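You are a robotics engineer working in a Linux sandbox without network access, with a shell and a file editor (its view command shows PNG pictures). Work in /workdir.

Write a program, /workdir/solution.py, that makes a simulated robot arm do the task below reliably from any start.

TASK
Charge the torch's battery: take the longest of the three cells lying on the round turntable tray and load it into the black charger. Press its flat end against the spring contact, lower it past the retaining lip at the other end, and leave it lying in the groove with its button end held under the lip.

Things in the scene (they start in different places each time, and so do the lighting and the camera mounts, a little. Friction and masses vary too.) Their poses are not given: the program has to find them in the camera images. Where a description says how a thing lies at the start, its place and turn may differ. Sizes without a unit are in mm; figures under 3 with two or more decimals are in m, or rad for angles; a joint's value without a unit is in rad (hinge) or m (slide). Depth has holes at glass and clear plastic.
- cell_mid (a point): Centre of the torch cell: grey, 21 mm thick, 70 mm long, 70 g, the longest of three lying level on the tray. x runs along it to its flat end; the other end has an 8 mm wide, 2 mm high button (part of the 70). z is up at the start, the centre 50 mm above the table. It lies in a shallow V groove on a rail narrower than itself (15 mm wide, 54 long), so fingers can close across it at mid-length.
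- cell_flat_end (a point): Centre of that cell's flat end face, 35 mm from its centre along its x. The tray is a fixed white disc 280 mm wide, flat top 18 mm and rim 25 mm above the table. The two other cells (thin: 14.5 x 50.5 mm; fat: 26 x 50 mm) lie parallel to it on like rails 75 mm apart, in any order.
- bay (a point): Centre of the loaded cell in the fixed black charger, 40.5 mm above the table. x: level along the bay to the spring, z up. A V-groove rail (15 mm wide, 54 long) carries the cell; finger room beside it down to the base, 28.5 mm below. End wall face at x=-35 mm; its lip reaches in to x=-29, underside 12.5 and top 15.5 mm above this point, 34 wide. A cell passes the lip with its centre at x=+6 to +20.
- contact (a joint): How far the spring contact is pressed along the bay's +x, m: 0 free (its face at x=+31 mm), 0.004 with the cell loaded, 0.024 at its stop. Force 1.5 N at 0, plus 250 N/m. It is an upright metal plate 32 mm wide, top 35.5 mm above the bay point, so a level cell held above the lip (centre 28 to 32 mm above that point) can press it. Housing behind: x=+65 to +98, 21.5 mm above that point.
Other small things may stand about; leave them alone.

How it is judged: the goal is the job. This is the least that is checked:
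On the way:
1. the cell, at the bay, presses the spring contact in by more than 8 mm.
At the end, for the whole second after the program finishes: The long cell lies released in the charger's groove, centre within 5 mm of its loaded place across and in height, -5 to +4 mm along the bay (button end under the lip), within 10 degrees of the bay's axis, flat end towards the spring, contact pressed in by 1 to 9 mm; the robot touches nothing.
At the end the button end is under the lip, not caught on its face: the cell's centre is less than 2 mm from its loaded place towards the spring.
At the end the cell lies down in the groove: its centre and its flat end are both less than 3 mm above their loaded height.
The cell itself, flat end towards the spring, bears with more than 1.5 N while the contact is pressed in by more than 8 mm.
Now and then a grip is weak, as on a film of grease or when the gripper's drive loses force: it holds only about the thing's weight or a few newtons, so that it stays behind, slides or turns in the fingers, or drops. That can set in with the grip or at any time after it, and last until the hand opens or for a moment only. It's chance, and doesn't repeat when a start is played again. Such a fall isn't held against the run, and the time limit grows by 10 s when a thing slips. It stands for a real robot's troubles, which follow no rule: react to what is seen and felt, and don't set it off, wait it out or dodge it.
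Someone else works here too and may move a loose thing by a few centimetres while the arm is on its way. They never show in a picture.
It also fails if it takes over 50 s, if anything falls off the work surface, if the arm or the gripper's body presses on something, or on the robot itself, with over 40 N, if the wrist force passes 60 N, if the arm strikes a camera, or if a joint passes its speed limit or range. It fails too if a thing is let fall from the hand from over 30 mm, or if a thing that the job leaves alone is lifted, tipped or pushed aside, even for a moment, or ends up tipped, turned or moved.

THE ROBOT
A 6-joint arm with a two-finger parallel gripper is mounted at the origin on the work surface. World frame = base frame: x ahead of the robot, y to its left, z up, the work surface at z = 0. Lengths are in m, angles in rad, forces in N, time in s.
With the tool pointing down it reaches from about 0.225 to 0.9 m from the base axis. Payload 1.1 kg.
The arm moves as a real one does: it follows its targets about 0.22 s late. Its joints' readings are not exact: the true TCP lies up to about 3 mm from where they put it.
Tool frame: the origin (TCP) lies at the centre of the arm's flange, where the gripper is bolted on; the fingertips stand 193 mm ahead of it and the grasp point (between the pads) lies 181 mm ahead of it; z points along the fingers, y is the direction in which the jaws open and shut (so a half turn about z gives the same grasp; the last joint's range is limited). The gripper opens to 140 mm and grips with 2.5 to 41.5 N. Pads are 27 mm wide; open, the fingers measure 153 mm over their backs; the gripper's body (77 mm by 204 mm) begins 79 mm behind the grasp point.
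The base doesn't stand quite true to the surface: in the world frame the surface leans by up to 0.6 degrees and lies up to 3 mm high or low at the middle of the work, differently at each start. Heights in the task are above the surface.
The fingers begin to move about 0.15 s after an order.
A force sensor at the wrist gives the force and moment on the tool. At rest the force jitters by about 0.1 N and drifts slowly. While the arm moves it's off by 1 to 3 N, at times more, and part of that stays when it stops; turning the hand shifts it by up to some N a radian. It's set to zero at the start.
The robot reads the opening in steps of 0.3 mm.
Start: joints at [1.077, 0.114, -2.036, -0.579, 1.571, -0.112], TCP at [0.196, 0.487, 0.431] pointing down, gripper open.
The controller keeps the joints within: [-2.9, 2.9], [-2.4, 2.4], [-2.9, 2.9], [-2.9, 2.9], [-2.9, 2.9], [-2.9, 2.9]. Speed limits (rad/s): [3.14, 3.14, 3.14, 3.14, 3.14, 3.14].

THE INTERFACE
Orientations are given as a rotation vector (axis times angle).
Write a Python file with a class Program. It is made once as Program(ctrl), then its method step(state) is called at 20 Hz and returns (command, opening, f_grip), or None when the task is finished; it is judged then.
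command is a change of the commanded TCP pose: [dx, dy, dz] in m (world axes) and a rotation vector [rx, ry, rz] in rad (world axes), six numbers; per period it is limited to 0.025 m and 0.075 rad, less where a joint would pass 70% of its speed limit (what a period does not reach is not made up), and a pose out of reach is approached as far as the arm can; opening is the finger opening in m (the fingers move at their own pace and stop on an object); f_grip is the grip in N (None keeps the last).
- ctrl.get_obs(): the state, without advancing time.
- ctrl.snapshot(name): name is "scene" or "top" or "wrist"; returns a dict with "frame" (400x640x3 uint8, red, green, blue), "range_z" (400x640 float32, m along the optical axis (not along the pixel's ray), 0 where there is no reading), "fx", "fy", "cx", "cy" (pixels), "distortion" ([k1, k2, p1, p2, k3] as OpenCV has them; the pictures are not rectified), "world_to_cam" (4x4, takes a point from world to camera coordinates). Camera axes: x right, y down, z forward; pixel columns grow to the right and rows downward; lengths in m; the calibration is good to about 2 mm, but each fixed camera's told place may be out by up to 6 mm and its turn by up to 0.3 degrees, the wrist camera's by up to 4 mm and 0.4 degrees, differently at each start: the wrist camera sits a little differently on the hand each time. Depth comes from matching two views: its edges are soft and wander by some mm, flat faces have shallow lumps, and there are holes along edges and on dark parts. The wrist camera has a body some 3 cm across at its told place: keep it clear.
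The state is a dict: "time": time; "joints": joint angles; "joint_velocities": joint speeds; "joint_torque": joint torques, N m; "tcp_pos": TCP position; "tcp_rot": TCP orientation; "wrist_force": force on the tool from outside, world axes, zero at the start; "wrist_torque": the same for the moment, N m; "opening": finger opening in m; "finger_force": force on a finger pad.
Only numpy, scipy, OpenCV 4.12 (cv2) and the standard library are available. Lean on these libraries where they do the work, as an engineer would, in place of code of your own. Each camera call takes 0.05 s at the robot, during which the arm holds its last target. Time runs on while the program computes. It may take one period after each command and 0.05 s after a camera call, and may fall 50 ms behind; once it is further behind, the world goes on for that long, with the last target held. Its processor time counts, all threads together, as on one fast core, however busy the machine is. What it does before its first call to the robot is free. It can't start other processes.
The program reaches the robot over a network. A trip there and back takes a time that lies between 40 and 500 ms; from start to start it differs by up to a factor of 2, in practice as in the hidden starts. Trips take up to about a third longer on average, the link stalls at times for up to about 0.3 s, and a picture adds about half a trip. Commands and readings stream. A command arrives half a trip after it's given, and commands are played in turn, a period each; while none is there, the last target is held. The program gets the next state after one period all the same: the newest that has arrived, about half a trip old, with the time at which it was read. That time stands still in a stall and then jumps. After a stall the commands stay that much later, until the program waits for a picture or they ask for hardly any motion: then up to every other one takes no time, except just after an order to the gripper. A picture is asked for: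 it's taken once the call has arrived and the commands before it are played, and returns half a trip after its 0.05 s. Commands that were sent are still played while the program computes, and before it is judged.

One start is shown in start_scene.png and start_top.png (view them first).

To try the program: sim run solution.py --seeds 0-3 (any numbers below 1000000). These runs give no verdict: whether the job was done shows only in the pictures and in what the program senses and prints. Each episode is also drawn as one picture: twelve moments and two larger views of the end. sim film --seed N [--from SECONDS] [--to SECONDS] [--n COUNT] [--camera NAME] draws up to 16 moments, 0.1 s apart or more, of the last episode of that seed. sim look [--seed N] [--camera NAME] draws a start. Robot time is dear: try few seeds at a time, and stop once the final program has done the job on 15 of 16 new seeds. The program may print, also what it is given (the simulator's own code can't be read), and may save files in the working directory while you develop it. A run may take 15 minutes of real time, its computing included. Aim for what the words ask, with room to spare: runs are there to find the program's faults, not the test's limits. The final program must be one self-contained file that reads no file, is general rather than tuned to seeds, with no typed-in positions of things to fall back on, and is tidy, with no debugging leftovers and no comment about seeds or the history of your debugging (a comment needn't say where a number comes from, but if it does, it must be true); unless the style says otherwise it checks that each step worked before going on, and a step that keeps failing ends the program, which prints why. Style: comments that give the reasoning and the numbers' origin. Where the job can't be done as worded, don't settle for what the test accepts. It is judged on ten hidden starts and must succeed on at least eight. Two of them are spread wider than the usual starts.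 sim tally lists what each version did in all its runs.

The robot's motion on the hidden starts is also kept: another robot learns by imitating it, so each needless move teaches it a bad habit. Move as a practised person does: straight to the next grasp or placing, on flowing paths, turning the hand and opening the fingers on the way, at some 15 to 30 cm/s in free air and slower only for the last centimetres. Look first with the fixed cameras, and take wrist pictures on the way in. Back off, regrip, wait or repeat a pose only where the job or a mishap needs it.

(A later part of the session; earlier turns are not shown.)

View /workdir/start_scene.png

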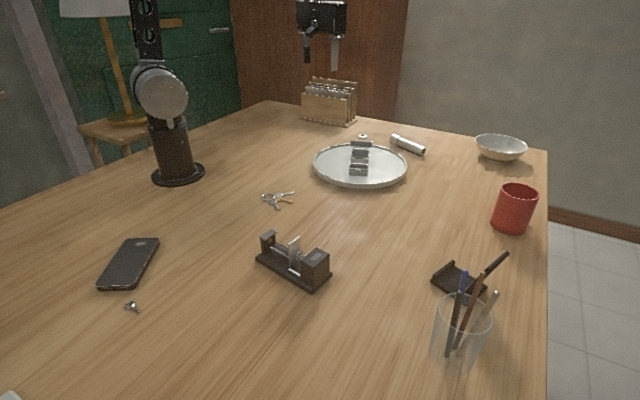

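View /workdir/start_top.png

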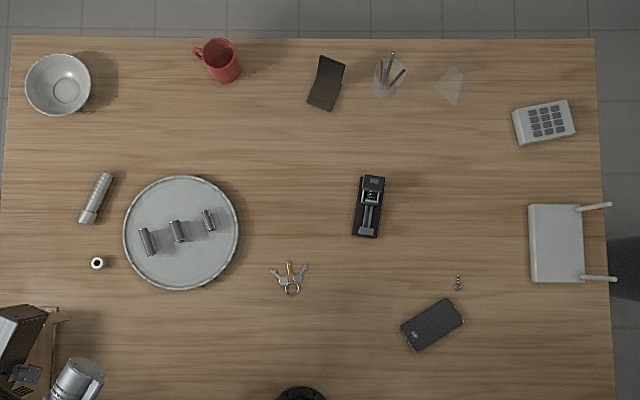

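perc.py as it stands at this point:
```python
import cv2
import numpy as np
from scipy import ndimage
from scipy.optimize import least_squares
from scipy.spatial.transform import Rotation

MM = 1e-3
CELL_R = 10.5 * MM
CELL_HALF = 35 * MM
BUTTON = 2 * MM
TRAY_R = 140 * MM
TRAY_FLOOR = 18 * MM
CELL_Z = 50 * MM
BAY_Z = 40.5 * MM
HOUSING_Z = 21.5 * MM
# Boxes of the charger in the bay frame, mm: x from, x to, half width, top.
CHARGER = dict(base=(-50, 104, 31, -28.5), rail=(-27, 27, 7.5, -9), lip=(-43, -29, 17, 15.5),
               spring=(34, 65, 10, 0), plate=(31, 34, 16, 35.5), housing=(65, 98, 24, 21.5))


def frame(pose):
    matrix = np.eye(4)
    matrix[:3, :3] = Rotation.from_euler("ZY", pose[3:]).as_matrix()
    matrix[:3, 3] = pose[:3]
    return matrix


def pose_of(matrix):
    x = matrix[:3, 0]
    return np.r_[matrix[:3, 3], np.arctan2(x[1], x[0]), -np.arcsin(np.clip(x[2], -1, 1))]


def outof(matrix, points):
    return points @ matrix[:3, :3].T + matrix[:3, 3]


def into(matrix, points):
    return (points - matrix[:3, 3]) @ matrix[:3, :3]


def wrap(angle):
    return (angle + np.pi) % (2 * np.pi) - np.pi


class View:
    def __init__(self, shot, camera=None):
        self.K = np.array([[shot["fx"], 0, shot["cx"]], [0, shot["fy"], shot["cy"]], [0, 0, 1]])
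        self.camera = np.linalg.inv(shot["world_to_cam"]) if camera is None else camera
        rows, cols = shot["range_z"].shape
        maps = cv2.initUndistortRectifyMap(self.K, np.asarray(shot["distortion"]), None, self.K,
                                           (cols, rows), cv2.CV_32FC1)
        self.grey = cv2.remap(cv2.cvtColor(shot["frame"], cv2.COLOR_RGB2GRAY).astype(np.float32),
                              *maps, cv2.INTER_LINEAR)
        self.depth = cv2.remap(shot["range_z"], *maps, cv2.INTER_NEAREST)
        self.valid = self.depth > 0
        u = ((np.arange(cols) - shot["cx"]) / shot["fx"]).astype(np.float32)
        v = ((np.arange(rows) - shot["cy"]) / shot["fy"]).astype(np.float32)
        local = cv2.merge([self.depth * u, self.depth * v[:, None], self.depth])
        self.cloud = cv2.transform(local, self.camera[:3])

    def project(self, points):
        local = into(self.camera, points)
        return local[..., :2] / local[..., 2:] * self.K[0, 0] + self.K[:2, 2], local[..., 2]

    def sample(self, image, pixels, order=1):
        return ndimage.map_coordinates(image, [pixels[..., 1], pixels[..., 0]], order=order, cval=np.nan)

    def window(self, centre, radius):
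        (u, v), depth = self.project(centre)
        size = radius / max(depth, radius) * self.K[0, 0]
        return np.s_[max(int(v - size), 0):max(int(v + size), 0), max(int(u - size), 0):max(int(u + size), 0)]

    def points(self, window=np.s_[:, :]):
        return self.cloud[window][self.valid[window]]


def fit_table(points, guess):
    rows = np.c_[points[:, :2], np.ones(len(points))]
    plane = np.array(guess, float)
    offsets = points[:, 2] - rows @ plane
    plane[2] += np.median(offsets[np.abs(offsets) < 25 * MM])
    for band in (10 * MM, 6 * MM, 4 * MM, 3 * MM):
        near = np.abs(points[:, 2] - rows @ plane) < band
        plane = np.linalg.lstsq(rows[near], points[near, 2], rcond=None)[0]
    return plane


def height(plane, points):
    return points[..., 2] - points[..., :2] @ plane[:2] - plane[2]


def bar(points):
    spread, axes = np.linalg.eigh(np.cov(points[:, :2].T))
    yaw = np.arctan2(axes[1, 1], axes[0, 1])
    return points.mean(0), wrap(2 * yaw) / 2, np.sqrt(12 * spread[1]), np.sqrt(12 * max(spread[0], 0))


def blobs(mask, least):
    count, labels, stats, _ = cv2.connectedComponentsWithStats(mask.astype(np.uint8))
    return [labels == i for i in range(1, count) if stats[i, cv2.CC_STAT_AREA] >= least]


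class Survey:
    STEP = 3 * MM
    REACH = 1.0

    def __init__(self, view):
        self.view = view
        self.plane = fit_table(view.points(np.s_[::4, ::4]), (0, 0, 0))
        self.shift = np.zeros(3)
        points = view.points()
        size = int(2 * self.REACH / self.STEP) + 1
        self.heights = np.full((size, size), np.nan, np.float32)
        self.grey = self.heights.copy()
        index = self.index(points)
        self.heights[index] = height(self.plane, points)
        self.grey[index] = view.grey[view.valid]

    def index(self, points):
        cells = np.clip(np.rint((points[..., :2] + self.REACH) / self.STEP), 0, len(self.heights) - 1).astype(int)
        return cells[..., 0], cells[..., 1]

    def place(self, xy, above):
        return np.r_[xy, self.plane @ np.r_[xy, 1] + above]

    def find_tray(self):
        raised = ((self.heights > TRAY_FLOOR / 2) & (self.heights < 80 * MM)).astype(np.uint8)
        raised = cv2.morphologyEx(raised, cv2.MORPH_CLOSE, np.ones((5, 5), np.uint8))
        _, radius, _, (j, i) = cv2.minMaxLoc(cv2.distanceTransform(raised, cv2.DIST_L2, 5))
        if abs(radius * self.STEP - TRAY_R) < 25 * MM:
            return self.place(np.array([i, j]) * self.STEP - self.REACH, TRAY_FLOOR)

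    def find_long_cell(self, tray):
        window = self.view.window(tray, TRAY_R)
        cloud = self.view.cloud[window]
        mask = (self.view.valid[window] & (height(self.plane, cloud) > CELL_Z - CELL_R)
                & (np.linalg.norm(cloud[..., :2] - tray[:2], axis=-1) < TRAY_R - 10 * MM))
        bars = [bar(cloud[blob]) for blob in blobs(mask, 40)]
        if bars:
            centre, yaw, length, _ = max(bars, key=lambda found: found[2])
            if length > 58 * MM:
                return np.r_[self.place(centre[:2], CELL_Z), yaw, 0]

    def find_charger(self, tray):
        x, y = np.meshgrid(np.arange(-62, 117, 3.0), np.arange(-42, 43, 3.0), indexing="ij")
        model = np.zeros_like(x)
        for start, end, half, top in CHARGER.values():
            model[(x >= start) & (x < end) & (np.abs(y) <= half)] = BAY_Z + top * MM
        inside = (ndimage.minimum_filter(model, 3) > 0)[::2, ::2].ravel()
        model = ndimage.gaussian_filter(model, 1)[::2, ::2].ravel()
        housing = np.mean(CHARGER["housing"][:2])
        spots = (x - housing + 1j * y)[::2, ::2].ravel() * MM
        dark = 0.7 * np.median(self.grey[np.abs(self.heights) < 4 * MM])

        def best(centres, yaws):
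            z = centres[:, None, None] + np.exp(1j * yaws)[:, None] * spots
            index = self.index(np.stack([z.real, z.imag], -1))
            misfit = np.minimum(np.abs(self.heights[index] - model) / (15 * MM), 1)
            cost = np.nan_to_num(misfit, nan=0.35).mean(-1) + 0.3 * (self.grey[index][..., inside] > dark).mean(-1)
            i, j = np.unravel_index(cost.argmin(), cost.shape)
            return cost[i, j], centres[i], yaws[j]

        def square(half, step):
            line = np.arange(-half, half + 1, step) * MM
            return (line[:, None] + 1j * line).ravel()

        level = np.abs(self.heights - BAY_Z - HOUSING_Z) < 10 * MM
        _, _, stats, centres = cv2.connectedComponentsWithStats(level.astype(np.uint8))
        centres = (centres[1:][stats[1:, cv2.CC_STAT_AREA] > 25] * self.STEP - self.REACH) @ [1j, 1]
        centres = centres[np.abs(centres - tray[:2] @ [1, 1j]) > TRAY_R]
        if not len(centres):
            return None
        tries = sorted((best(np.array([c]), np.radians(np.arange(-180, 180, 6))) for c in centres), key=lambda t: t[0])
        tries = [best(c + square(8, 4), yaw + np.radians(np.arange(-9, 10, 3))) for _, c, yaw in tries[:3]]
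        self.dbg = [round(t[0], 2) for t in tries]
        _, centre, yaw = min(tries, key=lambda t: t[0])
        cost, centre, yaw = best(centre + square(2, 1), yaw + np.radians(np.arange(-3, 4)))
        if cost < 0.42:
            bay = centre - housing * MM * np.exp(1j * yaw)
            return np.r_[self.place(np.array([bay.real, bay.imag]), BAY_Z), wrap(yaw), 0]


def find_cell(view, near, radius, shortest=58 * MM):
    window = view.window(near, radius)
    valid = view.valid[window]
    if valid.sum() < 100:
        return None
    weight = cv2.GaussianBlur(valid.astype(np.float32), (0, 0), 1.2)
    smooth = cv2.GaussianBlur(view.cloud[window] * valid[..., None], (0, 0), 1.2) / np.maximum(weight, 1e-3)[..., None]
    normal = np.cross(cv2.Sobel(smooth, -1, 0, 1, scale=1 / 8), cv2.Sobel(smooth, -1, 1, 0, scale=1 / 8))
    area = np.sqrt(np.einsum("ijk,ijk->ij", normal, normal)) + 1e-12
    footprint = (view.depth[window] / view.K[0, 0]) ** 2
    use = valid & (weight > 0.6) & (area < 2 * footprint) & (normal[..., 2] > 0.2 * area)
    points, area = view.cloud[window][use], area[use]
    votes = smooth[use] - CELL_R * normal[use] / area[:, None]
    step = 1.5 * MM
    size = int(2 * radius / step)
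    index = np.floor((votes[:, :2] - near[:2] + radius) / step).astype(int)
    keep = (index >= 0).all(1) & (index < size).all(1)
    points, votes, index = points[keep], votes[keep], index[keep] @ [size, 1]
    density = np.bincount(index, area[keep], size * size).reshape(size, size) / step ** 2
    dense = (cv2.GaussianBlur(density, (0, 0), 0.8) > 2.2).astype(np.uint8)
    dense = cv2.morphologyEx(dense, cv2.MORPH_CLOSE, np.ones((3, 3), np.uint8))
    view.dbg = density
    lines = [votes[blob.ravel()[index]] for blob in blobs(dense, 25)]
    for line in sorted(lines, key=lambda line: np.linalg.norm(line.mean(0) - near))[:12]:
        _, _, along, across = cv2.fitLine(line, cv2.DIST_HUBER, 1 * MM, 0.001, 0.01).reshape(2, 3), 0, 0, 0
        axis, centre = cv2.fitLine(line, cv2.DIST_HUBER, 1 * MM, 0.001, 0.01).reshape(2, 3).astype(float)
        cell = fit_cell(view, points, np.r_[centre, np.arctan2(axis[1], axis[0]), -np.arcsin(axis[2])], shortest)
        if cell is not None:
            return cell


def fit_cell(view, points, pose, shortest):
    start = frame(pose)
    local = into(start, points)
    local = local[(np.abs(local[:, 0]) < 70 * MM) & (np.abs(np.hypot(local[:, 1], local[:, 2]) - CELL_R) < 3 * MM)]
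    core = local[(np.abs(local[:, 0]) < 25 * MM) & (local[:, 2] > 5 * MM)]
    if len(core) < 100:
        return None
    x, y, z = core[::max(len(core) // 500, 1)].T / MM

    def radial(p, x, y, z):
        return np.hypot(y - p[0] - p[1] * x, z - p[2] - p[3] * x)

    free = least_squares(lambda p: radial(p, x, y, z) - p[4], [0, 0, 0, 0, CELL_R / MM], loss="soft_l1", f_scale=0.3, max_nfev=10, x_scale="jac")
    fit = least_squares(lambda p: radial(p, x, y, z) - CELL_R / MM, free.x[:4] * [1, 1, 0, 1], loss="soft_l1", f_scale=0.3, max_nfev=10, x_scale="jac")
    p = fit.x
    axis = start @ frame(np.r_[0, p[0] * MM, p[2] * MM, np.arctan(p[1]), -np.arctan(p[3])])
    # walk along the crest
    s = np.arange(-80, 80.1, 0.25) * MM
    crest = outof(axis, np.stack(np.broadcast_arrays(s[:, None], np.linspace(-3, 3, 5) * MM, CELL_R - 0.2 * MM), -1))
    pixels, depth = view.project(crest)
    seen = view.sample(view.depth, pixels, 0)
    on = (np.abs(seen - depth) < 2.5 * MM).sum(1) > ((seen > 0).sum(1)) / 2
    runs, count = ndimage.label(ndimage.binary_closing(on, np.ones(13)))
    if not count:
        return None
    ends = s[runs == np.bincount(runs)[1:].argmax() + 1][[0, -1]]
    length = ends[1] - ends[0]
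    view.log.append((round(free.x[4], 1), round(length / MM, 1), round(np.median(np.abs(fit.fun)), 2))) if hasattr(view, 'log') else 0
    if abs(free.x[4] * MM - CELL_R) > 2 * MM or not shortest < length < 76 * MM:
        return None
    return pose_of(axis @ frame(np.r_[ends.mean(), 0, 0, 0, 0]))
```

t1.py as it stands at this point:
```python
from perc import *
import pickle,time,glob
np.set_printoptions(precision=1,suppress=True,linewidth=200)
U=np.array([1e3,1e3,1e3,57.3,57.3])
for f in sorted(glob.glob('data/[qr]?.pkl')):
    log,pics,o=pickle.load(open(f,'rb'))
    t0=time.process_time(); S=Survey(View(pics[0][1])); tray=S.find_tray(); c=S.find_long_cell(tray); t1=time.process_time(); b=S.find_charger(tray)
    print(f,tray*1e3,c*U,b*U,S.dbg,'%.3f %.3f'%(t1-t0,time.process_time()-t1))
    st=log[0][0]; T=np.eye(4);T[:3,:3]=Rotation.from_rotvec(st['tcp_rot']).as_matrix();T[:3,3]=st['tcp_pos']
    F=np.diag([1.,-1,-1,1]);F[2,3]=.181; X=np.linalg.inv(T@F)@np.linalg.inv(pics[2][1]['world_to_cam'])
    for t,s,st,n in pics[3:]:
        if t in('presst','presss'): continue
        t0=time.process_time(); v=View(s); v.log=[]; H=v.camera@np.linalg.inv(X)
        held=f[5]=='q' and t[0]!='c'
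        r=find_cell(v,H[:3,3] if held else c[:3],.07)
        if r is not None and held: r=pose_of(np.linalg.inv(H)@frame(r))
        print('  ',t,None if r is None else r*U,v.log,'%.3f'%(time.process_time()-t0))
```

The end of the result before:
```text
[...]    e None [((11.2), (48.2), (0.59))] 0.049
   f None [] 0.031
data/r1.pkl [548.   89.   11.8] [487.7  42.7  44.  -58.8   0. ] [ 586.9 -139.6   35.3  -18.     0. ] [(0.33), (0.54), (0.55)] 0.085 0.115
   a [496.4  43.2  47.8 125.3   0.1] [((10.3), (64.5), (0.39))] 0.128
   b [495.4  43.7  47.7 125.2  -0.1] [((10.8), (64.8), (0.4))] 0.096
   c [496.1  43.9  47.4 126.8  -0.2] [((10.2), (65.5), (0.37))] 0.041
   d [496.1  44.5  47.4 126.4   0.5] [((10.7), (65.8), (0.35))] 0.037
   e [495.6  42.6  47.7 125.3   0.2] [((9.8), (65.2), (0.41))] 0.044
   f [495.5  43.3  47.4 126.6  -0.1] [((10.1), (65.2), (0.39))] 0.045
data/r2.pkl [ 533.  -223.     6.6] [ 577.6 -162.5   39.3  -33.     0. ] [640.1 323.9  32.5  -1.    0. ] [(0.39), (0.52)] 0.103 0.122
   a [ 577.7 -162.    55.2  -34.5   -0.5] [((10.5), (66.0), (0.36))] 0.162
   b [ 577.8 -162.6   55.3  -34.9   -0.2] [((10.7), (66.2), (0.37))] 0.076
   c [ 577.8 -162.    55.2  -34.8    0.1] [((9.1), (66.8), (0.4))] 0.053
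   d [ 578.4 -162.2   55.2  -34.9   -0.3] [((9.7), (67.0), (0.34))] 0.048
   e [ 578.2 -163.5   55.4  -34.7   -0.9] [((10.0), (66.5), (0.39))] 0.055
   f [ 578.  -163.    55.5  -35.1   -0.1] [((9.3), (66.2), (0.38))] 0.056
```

```bash
cd /workdir; python3 - <<'E'
s=open('perc.py').read()
s=s[:s.index("def find_cell(")]
s+='''
def find_cell(view, near, radius, shortest=57 * MM):
    window = view.window(near, radius)
    valid = view.valid[window]
    if valid.sum() < 100:
        return None
    weight = cv2.GaussianBlur(valid.astype(np.float32), (0, 0), 1.2)
    smooth = cv2.GaussianBlur(view.cloud[window] * valid[..., None], (0, 0), 1.2) / np.maximum(weight, 1e-3)[..., None]
    normal = np.cross(cv2.Sobel(smooth, -1, 0, 1, scale=1 / 8), cv2.Sobel(smooth, -1, 1, 0, scale=1 / 8))
    area = np.sqrt(np.einsum("ijk,ijk->ij", normal, normal)) + 1e-12
    footprint = (view.depth[window] / view.K[0, 0]) ** 2
    use = valid & (weight > 0.6) & (area < 2 * footprint) & (normal[..., 2] > 0.2 * area)
    points, area = view.cloud[window][use], area[use]
    votes = smooth[use] - CELL_R * normal[use] / area[:, None]
    step = 1.5 * MM
    size = int(2 * radius / step)
    index = np.floor((votes[:, :2] - near[:2] + radius) / step).astype(int)
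    keep = (index >= 0).all(1) & (index < size).all(1)
    points, votes, index = points[keep], votes[keep], index[keep] @ [size, 1]
    density = np.bincount(index, area[keep], size * size).reshape(size, size) / step ** 2
    dense = (cv2.GaussianBlur(density, (0, 0), 0.8) > 2.2).astype(np.uint8)
    dense = cv2.morphologyEx(dense, cv2.MORPH_CLOSE, np.ones((3, 3), np.uint8))
    view.dbg = density
    lines = [votes[blob.ravel()[index]] for blob in blobs(dense, 25)]
    for line in sorted(lines, key=lambda line: np.linalg.norm(line.mean(0) - near))[:12]:
        axis, centre = cv2.fitLine(line[::len(line) // 200 + 1], cv2.DIST_HUBER, 1 * MM, 0.001, 0.01).reshape(2, 3).astype(float)
        cell = fit_cell(view, points, centre, axis, shortest)
        if cell is not None:
            return cell


def fit_cell(view, points, centre, axis, shortest):
    side = np.cross(view.camera[:3, 3] - centre, axis)
    side /= np.linalg.norm(side)
    axes = np.array([axis, side, np.cross(axis, side)])
    x, y, z = axes @ (points - centre).T / MM
    core = np.flatnonzero((np.abs(x) < 25) & (z > 5) & (np.abs(np.hypot(y, z) - CELL_R / MM) < 3))
    if len(core) < 100:
        return None
    core = core[::len(core) // 600 + 1]
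    x, y, z = x[core], y[core], z[core]
    fit = least_squares(lambda p: np.hypot(y - p[0] - p[2] * x, z - p[1] - p[3] * x) - CELL_R / MM,
                        np.zeros(4), loss="soft_l1", f_scale=0.3, x_scale=[1, 1, 0.05, 0.05], ftol=1e-3)
    centre, axis = centre + fit.x[:2] @ axes[1:] * MM, axis + fit.x[2:] @ axes[1:]
    axis /= np.linalg.norm(axis)
    along = np.arange(-80, 80.1, 0.25) * MM
    crest = centre + CELL_R * axes[2] + along[:, None, None] * axis + np.linspace(-2, 2, 5)[:, None] * MM * side
    pixels, depth = view.project(crest)
    seen = view.sample(view.depth, pixels, 0)
    on = (np.abs(seen - depth) < 2.5 * MM).sum(1) > (seen > 0).sum(1) / 2
    runs, count = ndimage.label(ndimage.binary_closing(on, np.ones(13)))
    if not count:
        return None
    first, last = along[runs == np.bincount(runs)[1:].argmax() + 1][[0, -1]]
    if hasattr(view, 'log'): view.log.append((round((last-first) / MM, 1), round(np.median(np.abs(fit.fun)), 2)))
    if np.median(np.abs(fit.fun)) > 0.8 or not shortest < last - first < 75 * MM:
        return None
    return np.r_[centre + axis * (first + last) / 2, np.arctan2(axis[1], axis[0]), -np.arcsin(axis[2])]


def facing(cell, yaw):
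    """The same cell pose, with its x axis the way round that is nearer to `yaw`."""
    turn = wrap(cell[3] - yaw)
    if abs(turn) <= np.pi / 2:
        return np.r_[cell[:3], yaw + turn, cell[4]]
    return np.r_[cell[:3], yaw + wrap(turn + np.pi), -cell[4]]


def button_contrast(view, cell):
    end = outof(frame(cell), np.array([CELL_HALF - BUTTON / 2, 0, 0]))
    sight = view.camera[:3, 3] - end
    side = frame(cell)[:3, 1]
    up = np.cross(sight / np.linalg.norm(sight), side)
    a, b = np.meshgrid(np.arange(-10, 10.1, .5), np.arange(-6, 6.1, .5))
    patch = view.sample(view.grey, view.project(end + (a[..., None] * side + b[..., None] * up) * MM)[0])
    view.patch = patch
    patch = cv2.blur(np.nan_to_num(patch), (5, 1))
    walls = [ndimage.maximum_filter1d(patch, size, axis, origin=origin)
             for axis, size in ((0, 5), (1, 11)) for origin in (size // 2, -(size // 2))]
    depth = (np.min(walls, 0) - patch) / np.maximum(np.min(walls, 0), 30)
    return depth[(np.abs(a) <= 2.5) & (np.abs(b) <= 1.5)].max()


def fit_bay(view, guess):
    points = view.points(view.window(guess[:3], 0.15))
    plane = fit_table(points[::11], (0, 0, guess[2] - BAY_Z))
    bay = np.r_[guess[:2], plane @ np.r_[guess[:2], 1] + BAY_Z, guess[3], 0]
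    start, end, half, _ = CHARGER["housing"]
    middle = np.array([(start + end) / 2 * MM, 0, HOUSING_Z])
    window = view.window(outof(frame(bay), middle), 55 * MM)
    cloud = view.cloud[window]
    mask = view.valid[window] & (np.abs(height(plane, cloud) - BAY_Z - HOUSING_Z) < 3 * MM)
    tops = blobs(cv2.morphologyEx(mask.astype(np.uint8), cv2.MORPH_OPEN, np.ones((3, 3), np.uint8)), 300)
    if not tops:
        return None
    top = cloud[max(tops, key=np.sum)]
    centre, size, _ = cv2.minAreaRect(top[:, :2] / MM)
    if np.abs(np.sort(size) - [end - start, 2 * half]).max() > 7:
        return None
    centre = np.array(centre) * MM
    level = np.median(height(plane, top)) - HOUSING_Z
    view.dbg2 = [np.round(np.sort(size), 1), round((level - BAY_Z) / MM, 2)]

    def pose(p):
        xy = centre + p[:2] * MM - middle[0] * np.array([np.cos(p[2]), np.sin(p[2])])
        slope = plane[:2] @ [np.cos(p[2]), np.sin(p[2])]
        return np.r_[xy, plane @ np.r_[xy, 1] + level, p[2], -slope]

    base, base_top = CHARGER["base"][2:]
    edges = [((x, s * base, base_top - 1), (0, s, 0)) for x in range(-44, 54, 2) for s in (-1, 1)]
    edges += [((end, y, HOUSING_Z / MM - 1), (1, 0, 0)) for y in range(-18, 19, 2)]
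    edges += [((x, s * half, HOUSING_Z / MM - 1), (0, s, 0)) for x in range(82, 95, 2) for s in (-1, 1)]
    spots, outward = np.array(edges, float).transpose(1, 0, 2) * MM
    p = np.array([0, 0, guess[3]])
    for reach in (8, 3):
        matrix = frame(pose(p))
        steps = np.arange(-reach, reach + 0.1, 0.25)
        pixels, depth = view.project(outof(matrix, spots[:, None] + steps[:, None] * outward[:, None]))
        profile = view.sample(view.grey, pixels)
        rise = ndimage.gaussian_filter1d(np.nan_to_num(profile), 2.5, axis=1, order=1) * 4
        seen = view.sample(view.depth, pixels, 0)
        # only the housing may stand nearer
        hidden = ((seen > 0) & (seen < depth - 15 * MM)).any(1) | np.isnan(profile).any(1)
        use = ~hidden & (rise.max(1) > 4)
        if use.sum() < 25:
            return None
        found = outof(matrix, spots + steps[rise.argmax(1), None] * outward)[use]

        def misfit(p):
            return np.einsum("ij,ij->i", into(frame(pose(p)), found) - spots[use], outward[use]) / MM ** 2

        fit = least_squares(misfit, p, loss="cauchy", f_scale=reach / 6, x_scale=[1, 1, 0.01], ftol=1e-3)
        p = fit.x
    view.dbg2 += [use.sum(), np.round(p[:2], 1), [round(float(np.median(fit.fun[m[use]])), 2) for m in (spots[:, 2] < 0, outward[:, 0] > 0, (spots[:, 2] > 0) & (outward[:, 0] == 0))], np.round(np.median(np.abs(fit.fun)), 2)]
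    view.found = found
    return pose(p)


def mount_error(view, hand, opening):
    x, y, z = into(hand, view.points(np.s_[200:, :])).T / MM
    gap = opening / MM / 2
    face = (np.abs(x) < 7) & (np.abs(np.abs(y) - gap) < 8)
    pad = face & (z > 5) & (z < 35)
    sides = [np.median(y[pad & (y * s > 0)]) for s in (-1, 1)]
    mid = np.mean(sides)
    out = np.abs(y - mid) - (sides[1] - sides[0]) / 2
    ledge = face & (np.abs(z - 45) < 8) & (out > 0.7) & (out < 1.7)
    front = (np.abs(z - 30) < 25) & (out > 3) & (out < 6) & (np.abs(x - 12) < 6)
    return np.median(x[front]), mid, np.median(z[ledge]), sides[1] - sides[0], ledge.sum()
'''
open('perc.py','w').write(s)
E
cat > t2.py <<'E'
from perc import *
import pickle,time,glob
np.set_printoptions(precision=2,suppress=True,linewidth=200)
U=np.array([1e3,1e3,1e3,57.3,57.3]); pat=[]; ov=[]
for f in sorted(glob.glob('data/[qr]?.pkl')):
    log,pics,o=pickle.load(open(f,'rb'))
    S=Survey(View(pics[0][1])); tray=S.find_tray(); c=S.find_long_cell(tray); b=S.find_charger(tray)
    st=log[0][0]; T=np.eye(4);T[:3,:3]=Rotation.from_rotvec(st['tcp_rot']).as_matrix();T[:3,3]=st['tcp_pos']
    F=np.diag([1.,-1,-1,1]);F[2,3]=.181; X=np.linalg.inv(T@F)@np.linalg.inv(pics[2][1]['world_to_cam'])
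    print(f,np.array(mount_error(View(pics[2][1]),T@F,st['opening']))); row=[]
    for t,s,st,n in pics[3:]:
        if t in('presst','presss'): continue
        t0=time.process_time(); v=View(s); v.log=[]; H=v.camera@np.linalg.inv(X)
        held=f[5]=='q' and t[0]!='c'
        r=find_cell(v,H[:3,3] if held else c[:3],.06); t1=time.process_time(); bc=-1
        if r is not None:
            r=facing(r,pose_of(H)[3]); bc=button_contrast(v,r); row.append(cv2.resize(np.nan_to_num(v.patch),None,fx=4,fy=4))
            if held: r=pose_of(np.linalg.inv(H)@frame(r))
        print('  ',t,None if r is None else r*U,v.log,'%.3f'%(t1-t0),'BTN %.2f'%bc)
        if held and t!='lifted':
            t1=time.process_time(); bb=fit_bay(v,b); 
            if bb is not None:
                print('        bay',bb*U,v.dbg2,'%.3f'%(time.process_time()-t1),'cell in bay',pose_of(np.linalg.inv(frame(bb))@H@frame(r))*U)
                if t=='press': 
                    a=frame(bb)[:3,:3]; print((st['wrist_force']-pics[-4][2]['wrist_force'])@a,(st['wrist_torque']-pics[-4][2]['wrist_torque'])@a)
                im=cv2.cvtColor(cv2.resize(v.grey,None,fx=3,fy=3).astype(np.uint8),8)
                for p in v.project(v.found)[0]: cv2.circle(im,(int(p[0]*3+1.5),int(p[1]*3+1.5)),1,(0,0,255),-1)
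                if t!='bmove': ov.append(im[180:780,800:1150])
    pat.append(np.hstack(row+[row[0]*0]*(12-len(row))))
cv2.imwrite('a.png',np.vstack(pat)*1.3)
cv2.imwrite('b.png',np.vstack([np.hstack(ov[i:i+4]) for i in range(0,len(ov)-3,4)]))
E
python3 t2.py | sed 's/np.float..//g'
```

View /workdir/a.png

View /workdir/b.png

```text
data/q0.pkl [ 10.52  -0.1   43.87 139.63 262.  ]
   c200 [542.21 162.92  51.52 -38.85  -0.15] [((64.0), (0.47))] 0.096 BTN 0.00
   cmove [542.64 162.49  51.56 -38.96  -0.23] [((63.2), (0.43))] 0.244 BTN 0.01
   c120 [543.31 163.09  51.5  -40.5    0.36] [((64.5), (0.4))] 0.053 BTN 0.01
   c85 [543.78 162.93  51.43 -40.38   0.21] [((65.5), (0.39))] 0.031 BTN 0.01
   c50 [543.64 162.87  51.39 -39.78  -0.07] [((65.2), (0.35))] 0.035 BTN 0.02
   closed [543.9  163.29  51.63 -38.92  -0.52] [((66.0), (0.37))] 0.039 BTN 0.01
   lifted [-4.87 -0.47 -4.9   0.9  -0.19] [((65.2), (0.35))] 0.033 BTN 0.01
   bmove [-5.43 -0.58 -4.83 -0.12 -0.12] [((66.0), (0.34))] 0.034 BTN 0.01
        bay [ 460.57 -141.16   39.53  -19.23    0.06] [array([31.8, 52.8]), (-0.03), np.int64(62), array([-4.6,  7.2]), [0.09, nan, -0.1], (0.23)] 0.044 cell in bay [-10.83 211.41  95.99 -14.95  -0.23]
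   b140 [-5.34 -0.42 -4.84  0.37 -0.48] [((66.0), (0.37))] 0.069 BTN 0.05
        bay [ 462.89 -148.15   39.49  -19.91   -0.05] [array([31.5, 47.9]), (0.01), np.int64(111), array([-0.6, -0.2]), [-0.36, -0.04, 0.9], (0.43)] 0.036 cell in bay [ 6.19  3.38 95.85 -2.97 -0.5 ]
   b100 [-5.33 -0.4  -4.87  0.41 -0.42] [((66.0), (0.34))] 0.035 BTN 0.00
        bay [ 462.95 -147.78   39.52  -19.65   -0.03] [array([31.7, 48.4]), (0.05), np.int64(119), array([-0. ,  0.3]), [-0.16, -0.03, 0.76], (0.24)] 0.035 cell in bay [-8.36  3.69 56.3  -3.21 -0.5 ]
   b70 [-5.04 -0.52 -4.82  0.65 -0.36] [((65.2), (0.35))] 0.042 BTN 0.07
        bay [ 462.95 -147.73   39.49  -19.62   -0.04] [array([32. , 48.4]), (0.03), np.int64(114), array([-0.4,  0.1]), [-0.11, 0.01, 0.59], (0.25)] 0.036 cell in bay [-8.32  3.53 30.38 -3.   -0.4 ]
   press [-5.33 -0.35 -4.89  0.14 -0.58] [((66.0), (0.37))] 0.045 BTN 0.00
        bay [ 467.04 -149.43   39.5   -19.67   -0.05] [array([32.4, 48.1]), (0.07), np.int64(91), array([ 4.3, -1.4]), [-0.06, 0.02, 0.48], (0.33)] 0.034 cell in bay [12.71  2.29 29.31 -3.46 -0.42]
[-6.34  1.25  0.48] [0.24 1.23 0.08]
data/q1.pkl [ 11.88   3.42  46.13 139.82 206.  ]
   c200 [ 565.41 -124.18   51.87   15.02    0.19] [((64.0), (0.47))] 0.079 BTN 0.01
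   cmove [ 565.72 -123.93   51.79   14.58    0.38] [((65.2), (0.47))] 0.065 BTN 0.00
   c120 [ 566.58 -124.13   51.74   15.53    0.15] [((65.2), (0.39))] 0.093 BTN 0.03
   c85 [ 566.83 -123.91   51.69   16.08    0.46] [((64.2), (0.37))] 0.095 BTN 0.03
   c50 [ 566.7  -124.06   51.45   15.55    0.09] [((65.2), (0.39))] 0.050 BTN 0.01
   closed [ 565.09 -119.39   53.98   17.42   -0.77] [((66.2), (0.39))] 0.035 BTN 0.02
   lifted [ 5.74  2.88  0.84 -0.56 -0.58] [((66.0), (0.36))] 0.033 BTN 0.02
   bmove [ 5.78  2.89  0.78 -0.8  -0.5 ] [((66.2), (0.39))] 0.034 BTN 0.01
        bay [602.36 151.94  42.11   0.48   0.47] [array([32. , 51.3]), (-0.16), np.int64(57), array([0.1, 0.1]), [0.34, nan, 0.5], (0.65)] 0.029 cell in bay [ -24.81 -176.21  100.66   10.64   -1.23]
   b140 [ 5.5   3.    0.73 -0.18 -0.35] [((65.5), (0.35))] 0.034 BTN 0.05
        bay [606.05 158.3   41.52  -3.24   0.52] [array([31. , 47.7]), (-0.08), np.int64(115), array([-0.4, -0.1]), [0.31, -0.06, 0.37], (0.29)] 0.028 cell in bay [  4.7    5.15 100.42   1.78  -1.04]
   b100 [ 5.47  2.89  0.76 -0.42 -0.58] [((65.8), (0.34))] 0.032 BTN 0.00
        bay [605.95 158.36  41.45  -3.1    0.52] [array([32.1, 47.7]), (-0.04), np.int64(124), array([-0.5,  0.5]), [0.25, -0.02, 0.56], (0.26)] 0.032 cell in bay [-9.56  4.84 60.89  1.42 -1.31]
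   b70 [ 5.41  2.79  0.71 -0.51 -0.51] [((65.8), (0.36))] 0.031 BTN 0.03
        bay [605.99 158.27  41.37  -3.     0.54] [array([32.5, 47.9]), (-0.06), np.int64(121), array([-0.6,  0.7]), [0.25, -0.01, 0.74], (0.25)] 0.034 cell in bay [-9.52  4.85 32.37  1.23 -1.25]
   press [ 5.8   2.91  0.68 -0.38 -0.63] [((66.2), (0.33))] 0.038 BTN 0.04
        bay [606.29 157.82  41.45  -2.97   0.54] [array([31.7, 49.1]), (-0.02), np.int64(96), array([-0.4,  0.7]), [0.21, -0.07, 0.72], (0.21)] 0.047 cell in bay [16.42  5.94 31.35  1.31 -1.18]
[-6.03 -1.39  0.46] [-0.19  1.22 -0.1 ]
data/q2.pkl [ 11.1   -0.65  46.23 140.12 212.  ]
   c200 [684.12 128.41  55.78 -38.57   1.08] [((63.2), (0.47))] 0.080 BTN 0.06
   cmove [683.94 128.12  55.82 -39.52   0.64] [((65.0), (0.49))] 0.096 BTN 0.00
   c120 [683.98 127.51  55.77 -39.94   0.51] [((64.5), (0.37))] 0.098 BTN 0.00
   c85 [683.76 127.33  55.73 -39.82   0.1 ] [((65.5), (0.38))] 0.073 BTN 0.06
   c50 [683.6  127.15  55.76 -40.58   0.31] [((64.8), (0.35))] 0.034 BTN 0.00
   closed [685.61 127.02  56.78 -45.41   2.71] [((64.8), (0.35))] 0.033 BTN 0.01
   lifted [-4.76 -0.89  4.22 -0.09  3.01] [((64.8), (0.34))] 0.034 BTN 0.02
   bmove [-4.71 -0.98  4.22 -0.43  2.96] [((64.8), (0.35))] 0.038 BTN 0.00
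        bay [ 475.37 -169.59   42.39   11.61   -0.27] [array([33.1, 49.8]), (0.01), np.int64(81), array([0.7, 2.4]), [0.13, -0.02, 3.06], (0.29)] 0.027 cell in bay [175.15 163.52 102.17 -38.78   3.03]
   b140 [-4.5  -0.99  4.24 -0.43  3.07] [((65.0), (0.33))] 0.038 BTN 0.03
        bay [ 471.31 -172.11   44.36   10.62   -0.16] [array([31.2, 47.8]), (0.12), np.int64(111), array([-0.1, -1.1]), [0.11, -0.04, -0.25], (0.36)] 0.050 cell in bay [  3.13   0.53 100.59  -3.57   3.12]
   b100 [-4.75 -0.88  4.24 -0.25  3.06] [((64.5), (0.37))] 0.048 BTN 0.07
        bay [ 471.17 -172.07   44.35   11.14   -0.17] [array([31.8, 48.4]), (0.08), np.int64(119), array([-0.4, -0.2]), [0.01, -0.0, -0.52], (0.27)] 0.047 cell in bay [-11.87   1.25  61.23  -3.92   3.06]
   b70 [-4.98 -0.93  4.26 -0.24  3.16] [((65.0), (0.37))] 0.040 BTN 0.00
        bay [ 471.17 -172.22   44.38   11.09   -0.16] [array([32.6, 48.2]), (0.09), np.int64(117), array([-0.4, -0.2]), [0.05, -0.0, 0.03], (0.24)] 0.038 cell in bay [-12.34   1.41  32.27  -3.86   3.17]
   press [-4.92 -1.    4.24 -0.27  3.13] [((65.2), (0.42))] 0.039 BTN 0.00
        bay [ 471.8  -172.36   44.41   11.01   -0.14] [array([31.9, 48.5]), (0.14), np.int64(93), array([0.3, 0.1]), [0.15, -0.0, -0.61], (0.25)] 0.039 cell in bay [13.25  0.24 31.36 -3.81  3.25]
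[-5.5   1.07  0.1 ] [0.18 1.05 0.05]
data/r0.pkl [ 11.88   3.42  46.13 139.82 206.  ]
   a None [((16.2), (1.08)), ((13.2), (1.08))] 0.145 BTN -1.00
   b [ 572.09 -128.61   51.37  194.97   -0.34] [((26.8), (0.98)), ((65.8), (0.53))] 0.114 BTN 0.16
   c [ 571.39 -128.46   51.52  195.45   -0.59] [((64.2), (0.59))] 0.080 BTN 0.12
   d [ 571.61 -129.31   51.99  197.23   -2.58] [((63.8), (0.61))] 0.030 BTN 0.01
   e [ 573.35 -129.61   51.49  194.91   -0.18] [((65.8), (0.63))] 0.026 BTN 0.22
   f None [((19.8), (1.14))] 0.029 BTN -1.00
data/r1.pkl [ 10.51  -0.72  44.49 139.48 227.  ]
   a [496.44  43.14  47.73 125.33  -0.12] [((64.2), (0.38))] 0.110 BTN 0.23
   b [495.45  43.93  47.65 125.52  -0.08] [((64.5), (0.41))] 0.093 BTN 0.26
   c [495.94  44.07  47.38 126.83  -0.13] [((64.8), (0.38))] 0.093 BTN 0.23
   d [496.2   44.35  47.43 126.33   0.5 ] [((65.2), (0.31))] 0.069 BTN 0.18
   e [495.48  42.79  47.65 125.66   0.25] [((65.2), (0.43))] 0.031 BTN 0.11
   f [495.6   43.21  47.45 126.5   -0.32] [((65.8), (0.39))] 0.036 BTN 0.30
data/r2.pkl [ 10.75   0.07  47.11 140.33 171.  ]
   a [ 577.9  -162.17   55.22  145.38    0.48] [((65.2), (0.37))] 0.080 BTN 0.21
   b [ 577.8  -162.63   55.34  144.5     0.06] [((66.2), (0.37))] 0.081 BTN 0.41
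   c [ 577.57 -161.89   55.19  145.18   -0.08] [((67.5), (0.4))] 0.093 BTN 0.28
   d [ 578.22 -162.09   55.2   145.14    0.3 ] [((67.0), (0.34))] 0.080 BTN 0.20
   e [ 578.55 -163.8    55.41  145.28    0.89] [((66.5), (0.39))] 0.031 BTN 0.19
   f [ 577.99 -162.81   55.49  144.55    0.05] [((66.2), (0.36))] 0.044 BTN 0.35
numpy/_core/fromnumeric.py:3860: RuntimeWarning: Mean of empty slice.
  return _methods._mean(a, axis=axis, dtype=dtype,
numpy/_core/_methods.py:144: RuntimeWarning: invalid value encountered in scalar divide
  ret = ret.dtype.type(ret / rcount)
[ WARN:0@4.000] global loadsave.cpp:1063 imwrite_ Unsupported depth image for selected encoder is fallbacked to CV_8U.
```

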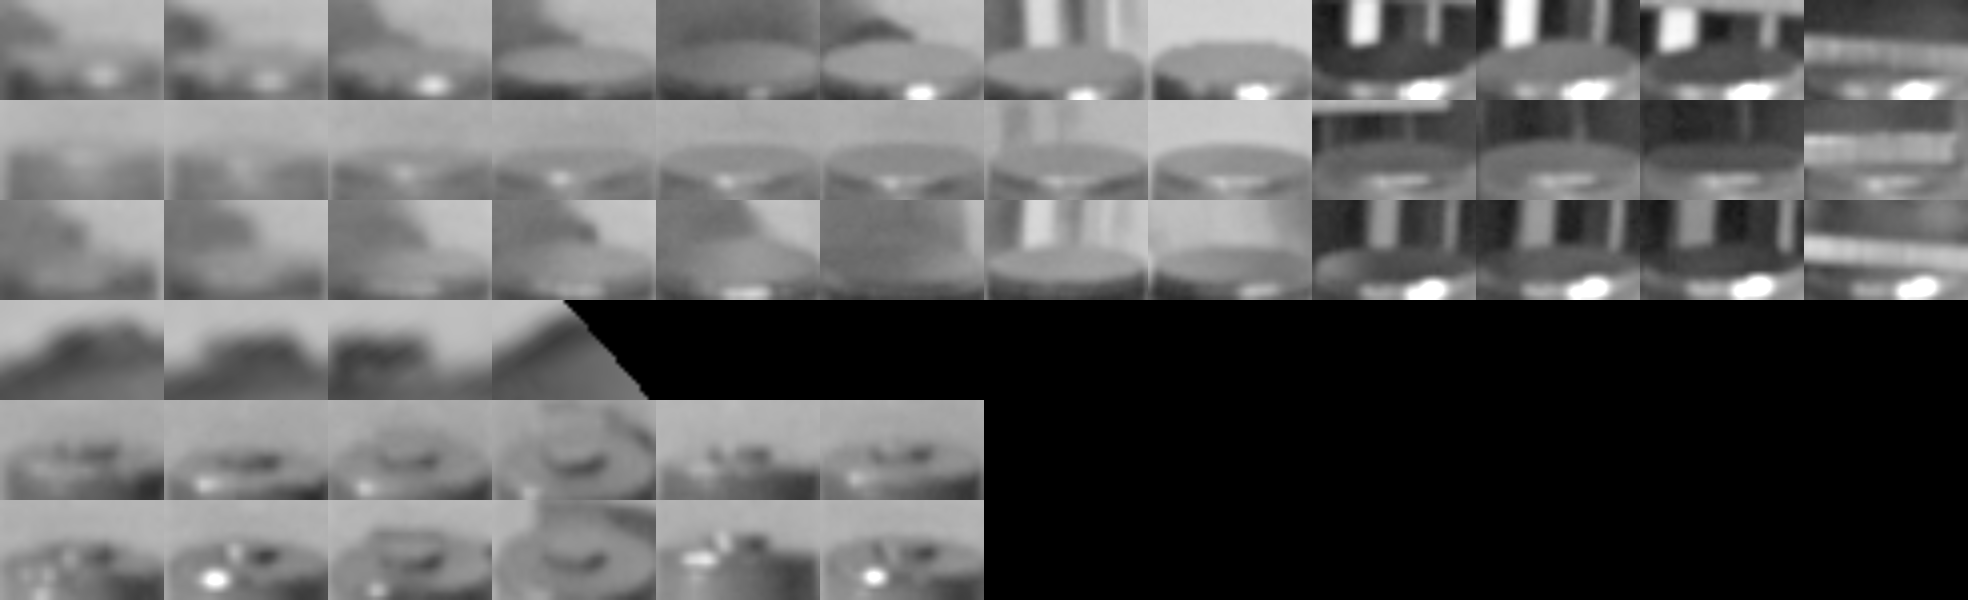

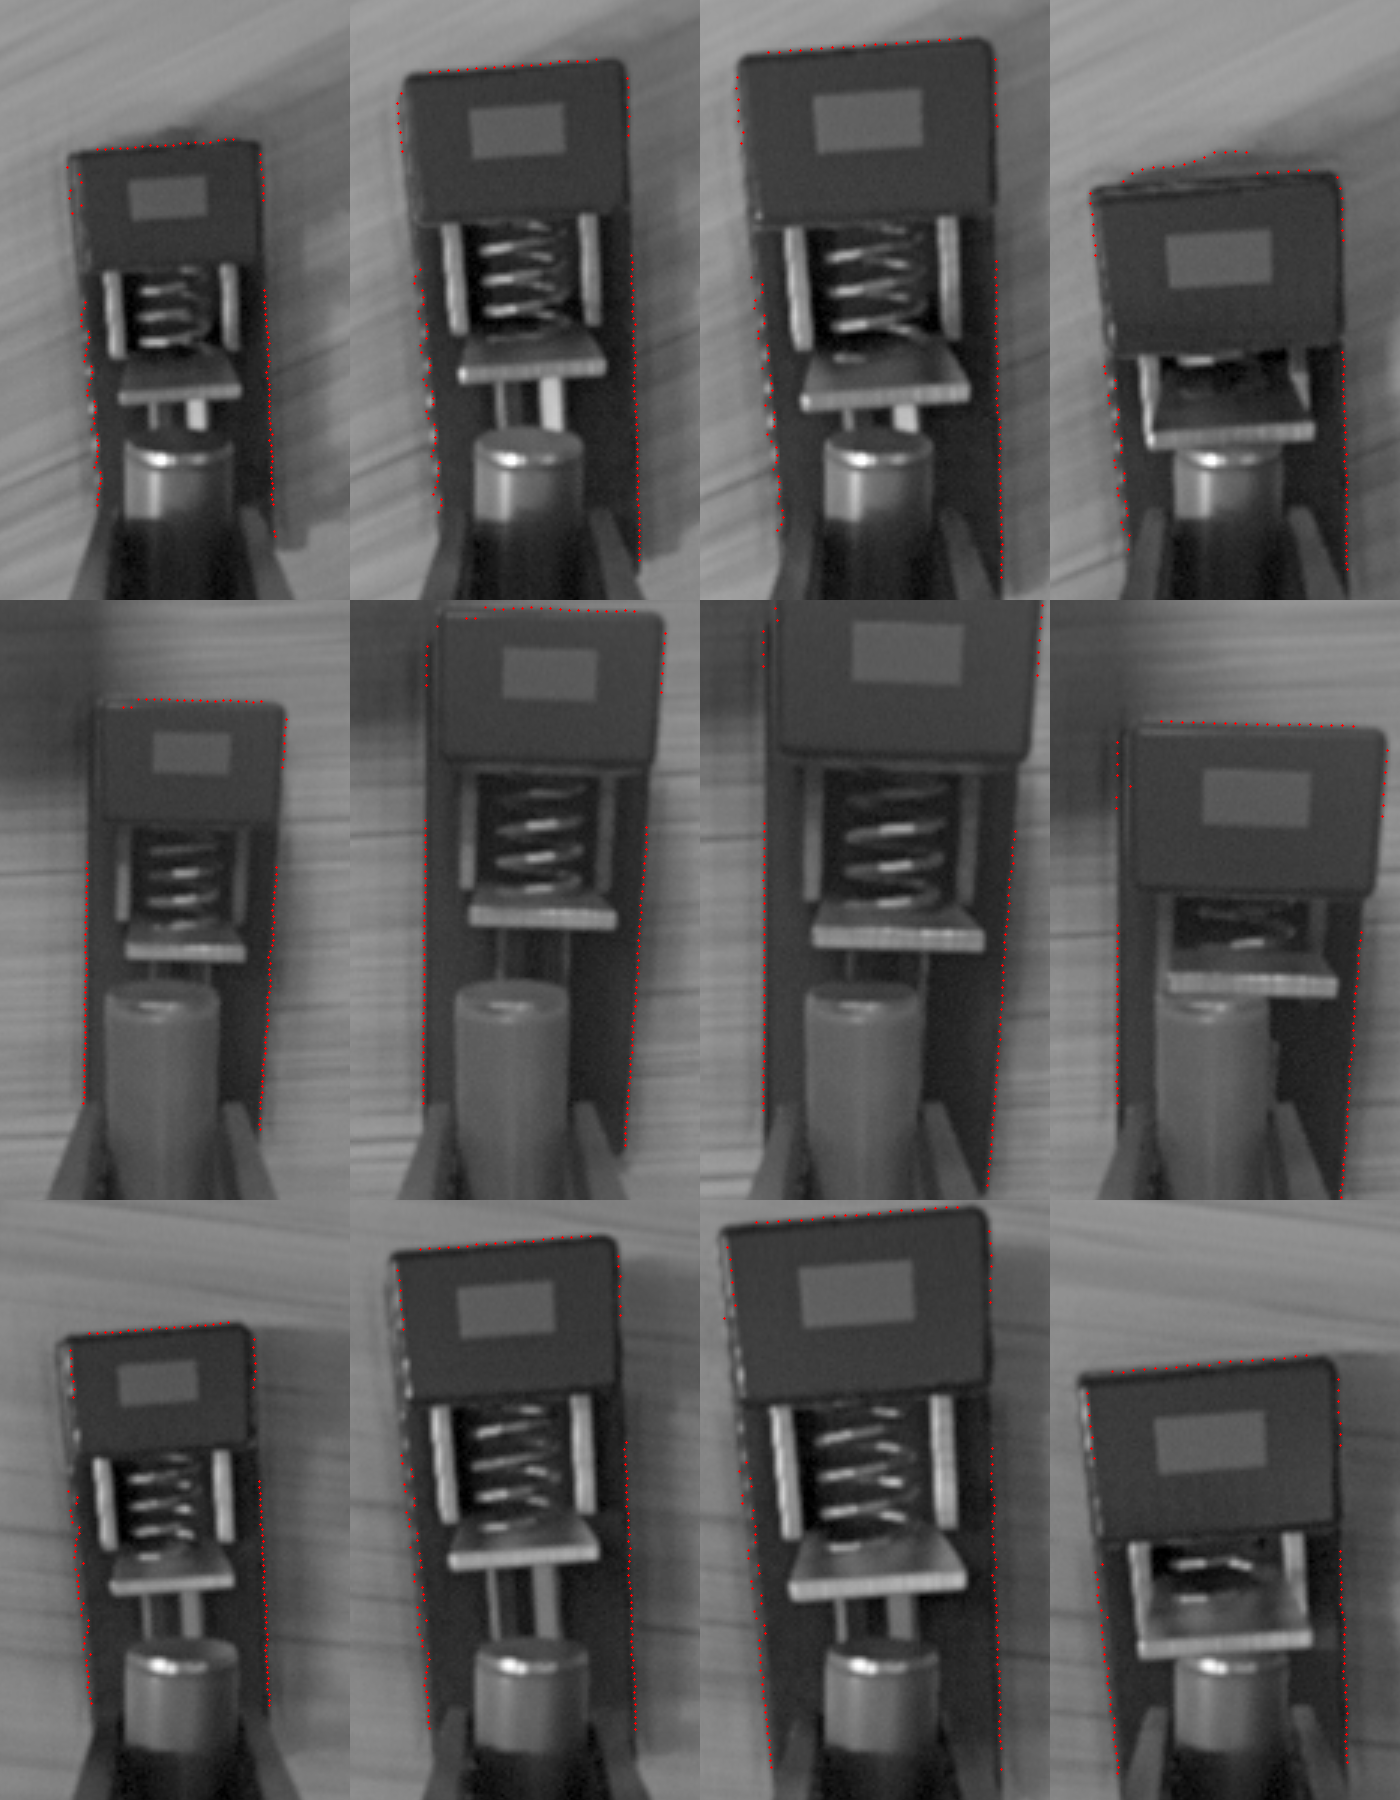

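```bash
cd /workdir; cat > t3.py <<'E'
from perc import *
import pickle,glob
rows=[]
for f in ['p0','p1','p2','p3','r1','r2']:
    d=pickle.load(open(f'data/{f}.pkl','rb')); s=d['top'] if f[0]=='p' else d[1][0][1]
    S=Survey(View(s)); tray=S.find_tray(); b=S.find_charger(tray)
    x,y=np.meshgrid(np.arange(-80,130,.5),np.arange(-50,50,.5))
    P=outof(frame(b),np.stack([x,y,x*0],-1)*MM); h=S.heights[S.index(P)]; g=S.grey[S.index(P)]
    im=cv2.applyColorMap((np.clip(np.nan_to_num(h)/.08,0,1)*255).astype(np.uint8),cv2.COLORMAP_TURBO); im[np.isnan(h)]=0
    g=cv2.cvtColor(np.nan_to_num(g,nan=255).astype(np.uint8),8)
    P[...,2]-=.0285; g2=cv2.cvtColor(S.view.sample(S.view.grey,S.view.project(P)[0]).astype(np.uint8),8)
    for i in (im,g,g2):
        for a,e,hf,t in CHARGER.values(): cv2.rectangle(i,(int((a+80)*2),int((50-hf)*2)),(int((e+80)*2),int((50+hf)*2)),(255,255,255),1)
    rows.append(np.hstack([im,g,g2])); print(f,S.dbg,np.median(S.grey[np.abs(S.heights)<.004]))
cv2.imwrite('a.png',np.vstack(rows))
E
python3 t3.py
```

View /workdir/a.png

```text
p0 [np.float64(0.38), np.float64(0.48)] 111.94238
p1 [np.float64(0.37), np.float64(0.39), np.float64(0.51)] 109.82617
p2 [np.float64(0.34), np.float64(0.52)] 112.03516
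p3 [np.float64(0.37)] 109.72656
r1 [np.float64(0.33), np.float64(0.54), np.float64(0.55)] 113.89258
r2 [np.float64(0.39), np.float64(0.52)] 109.0
```

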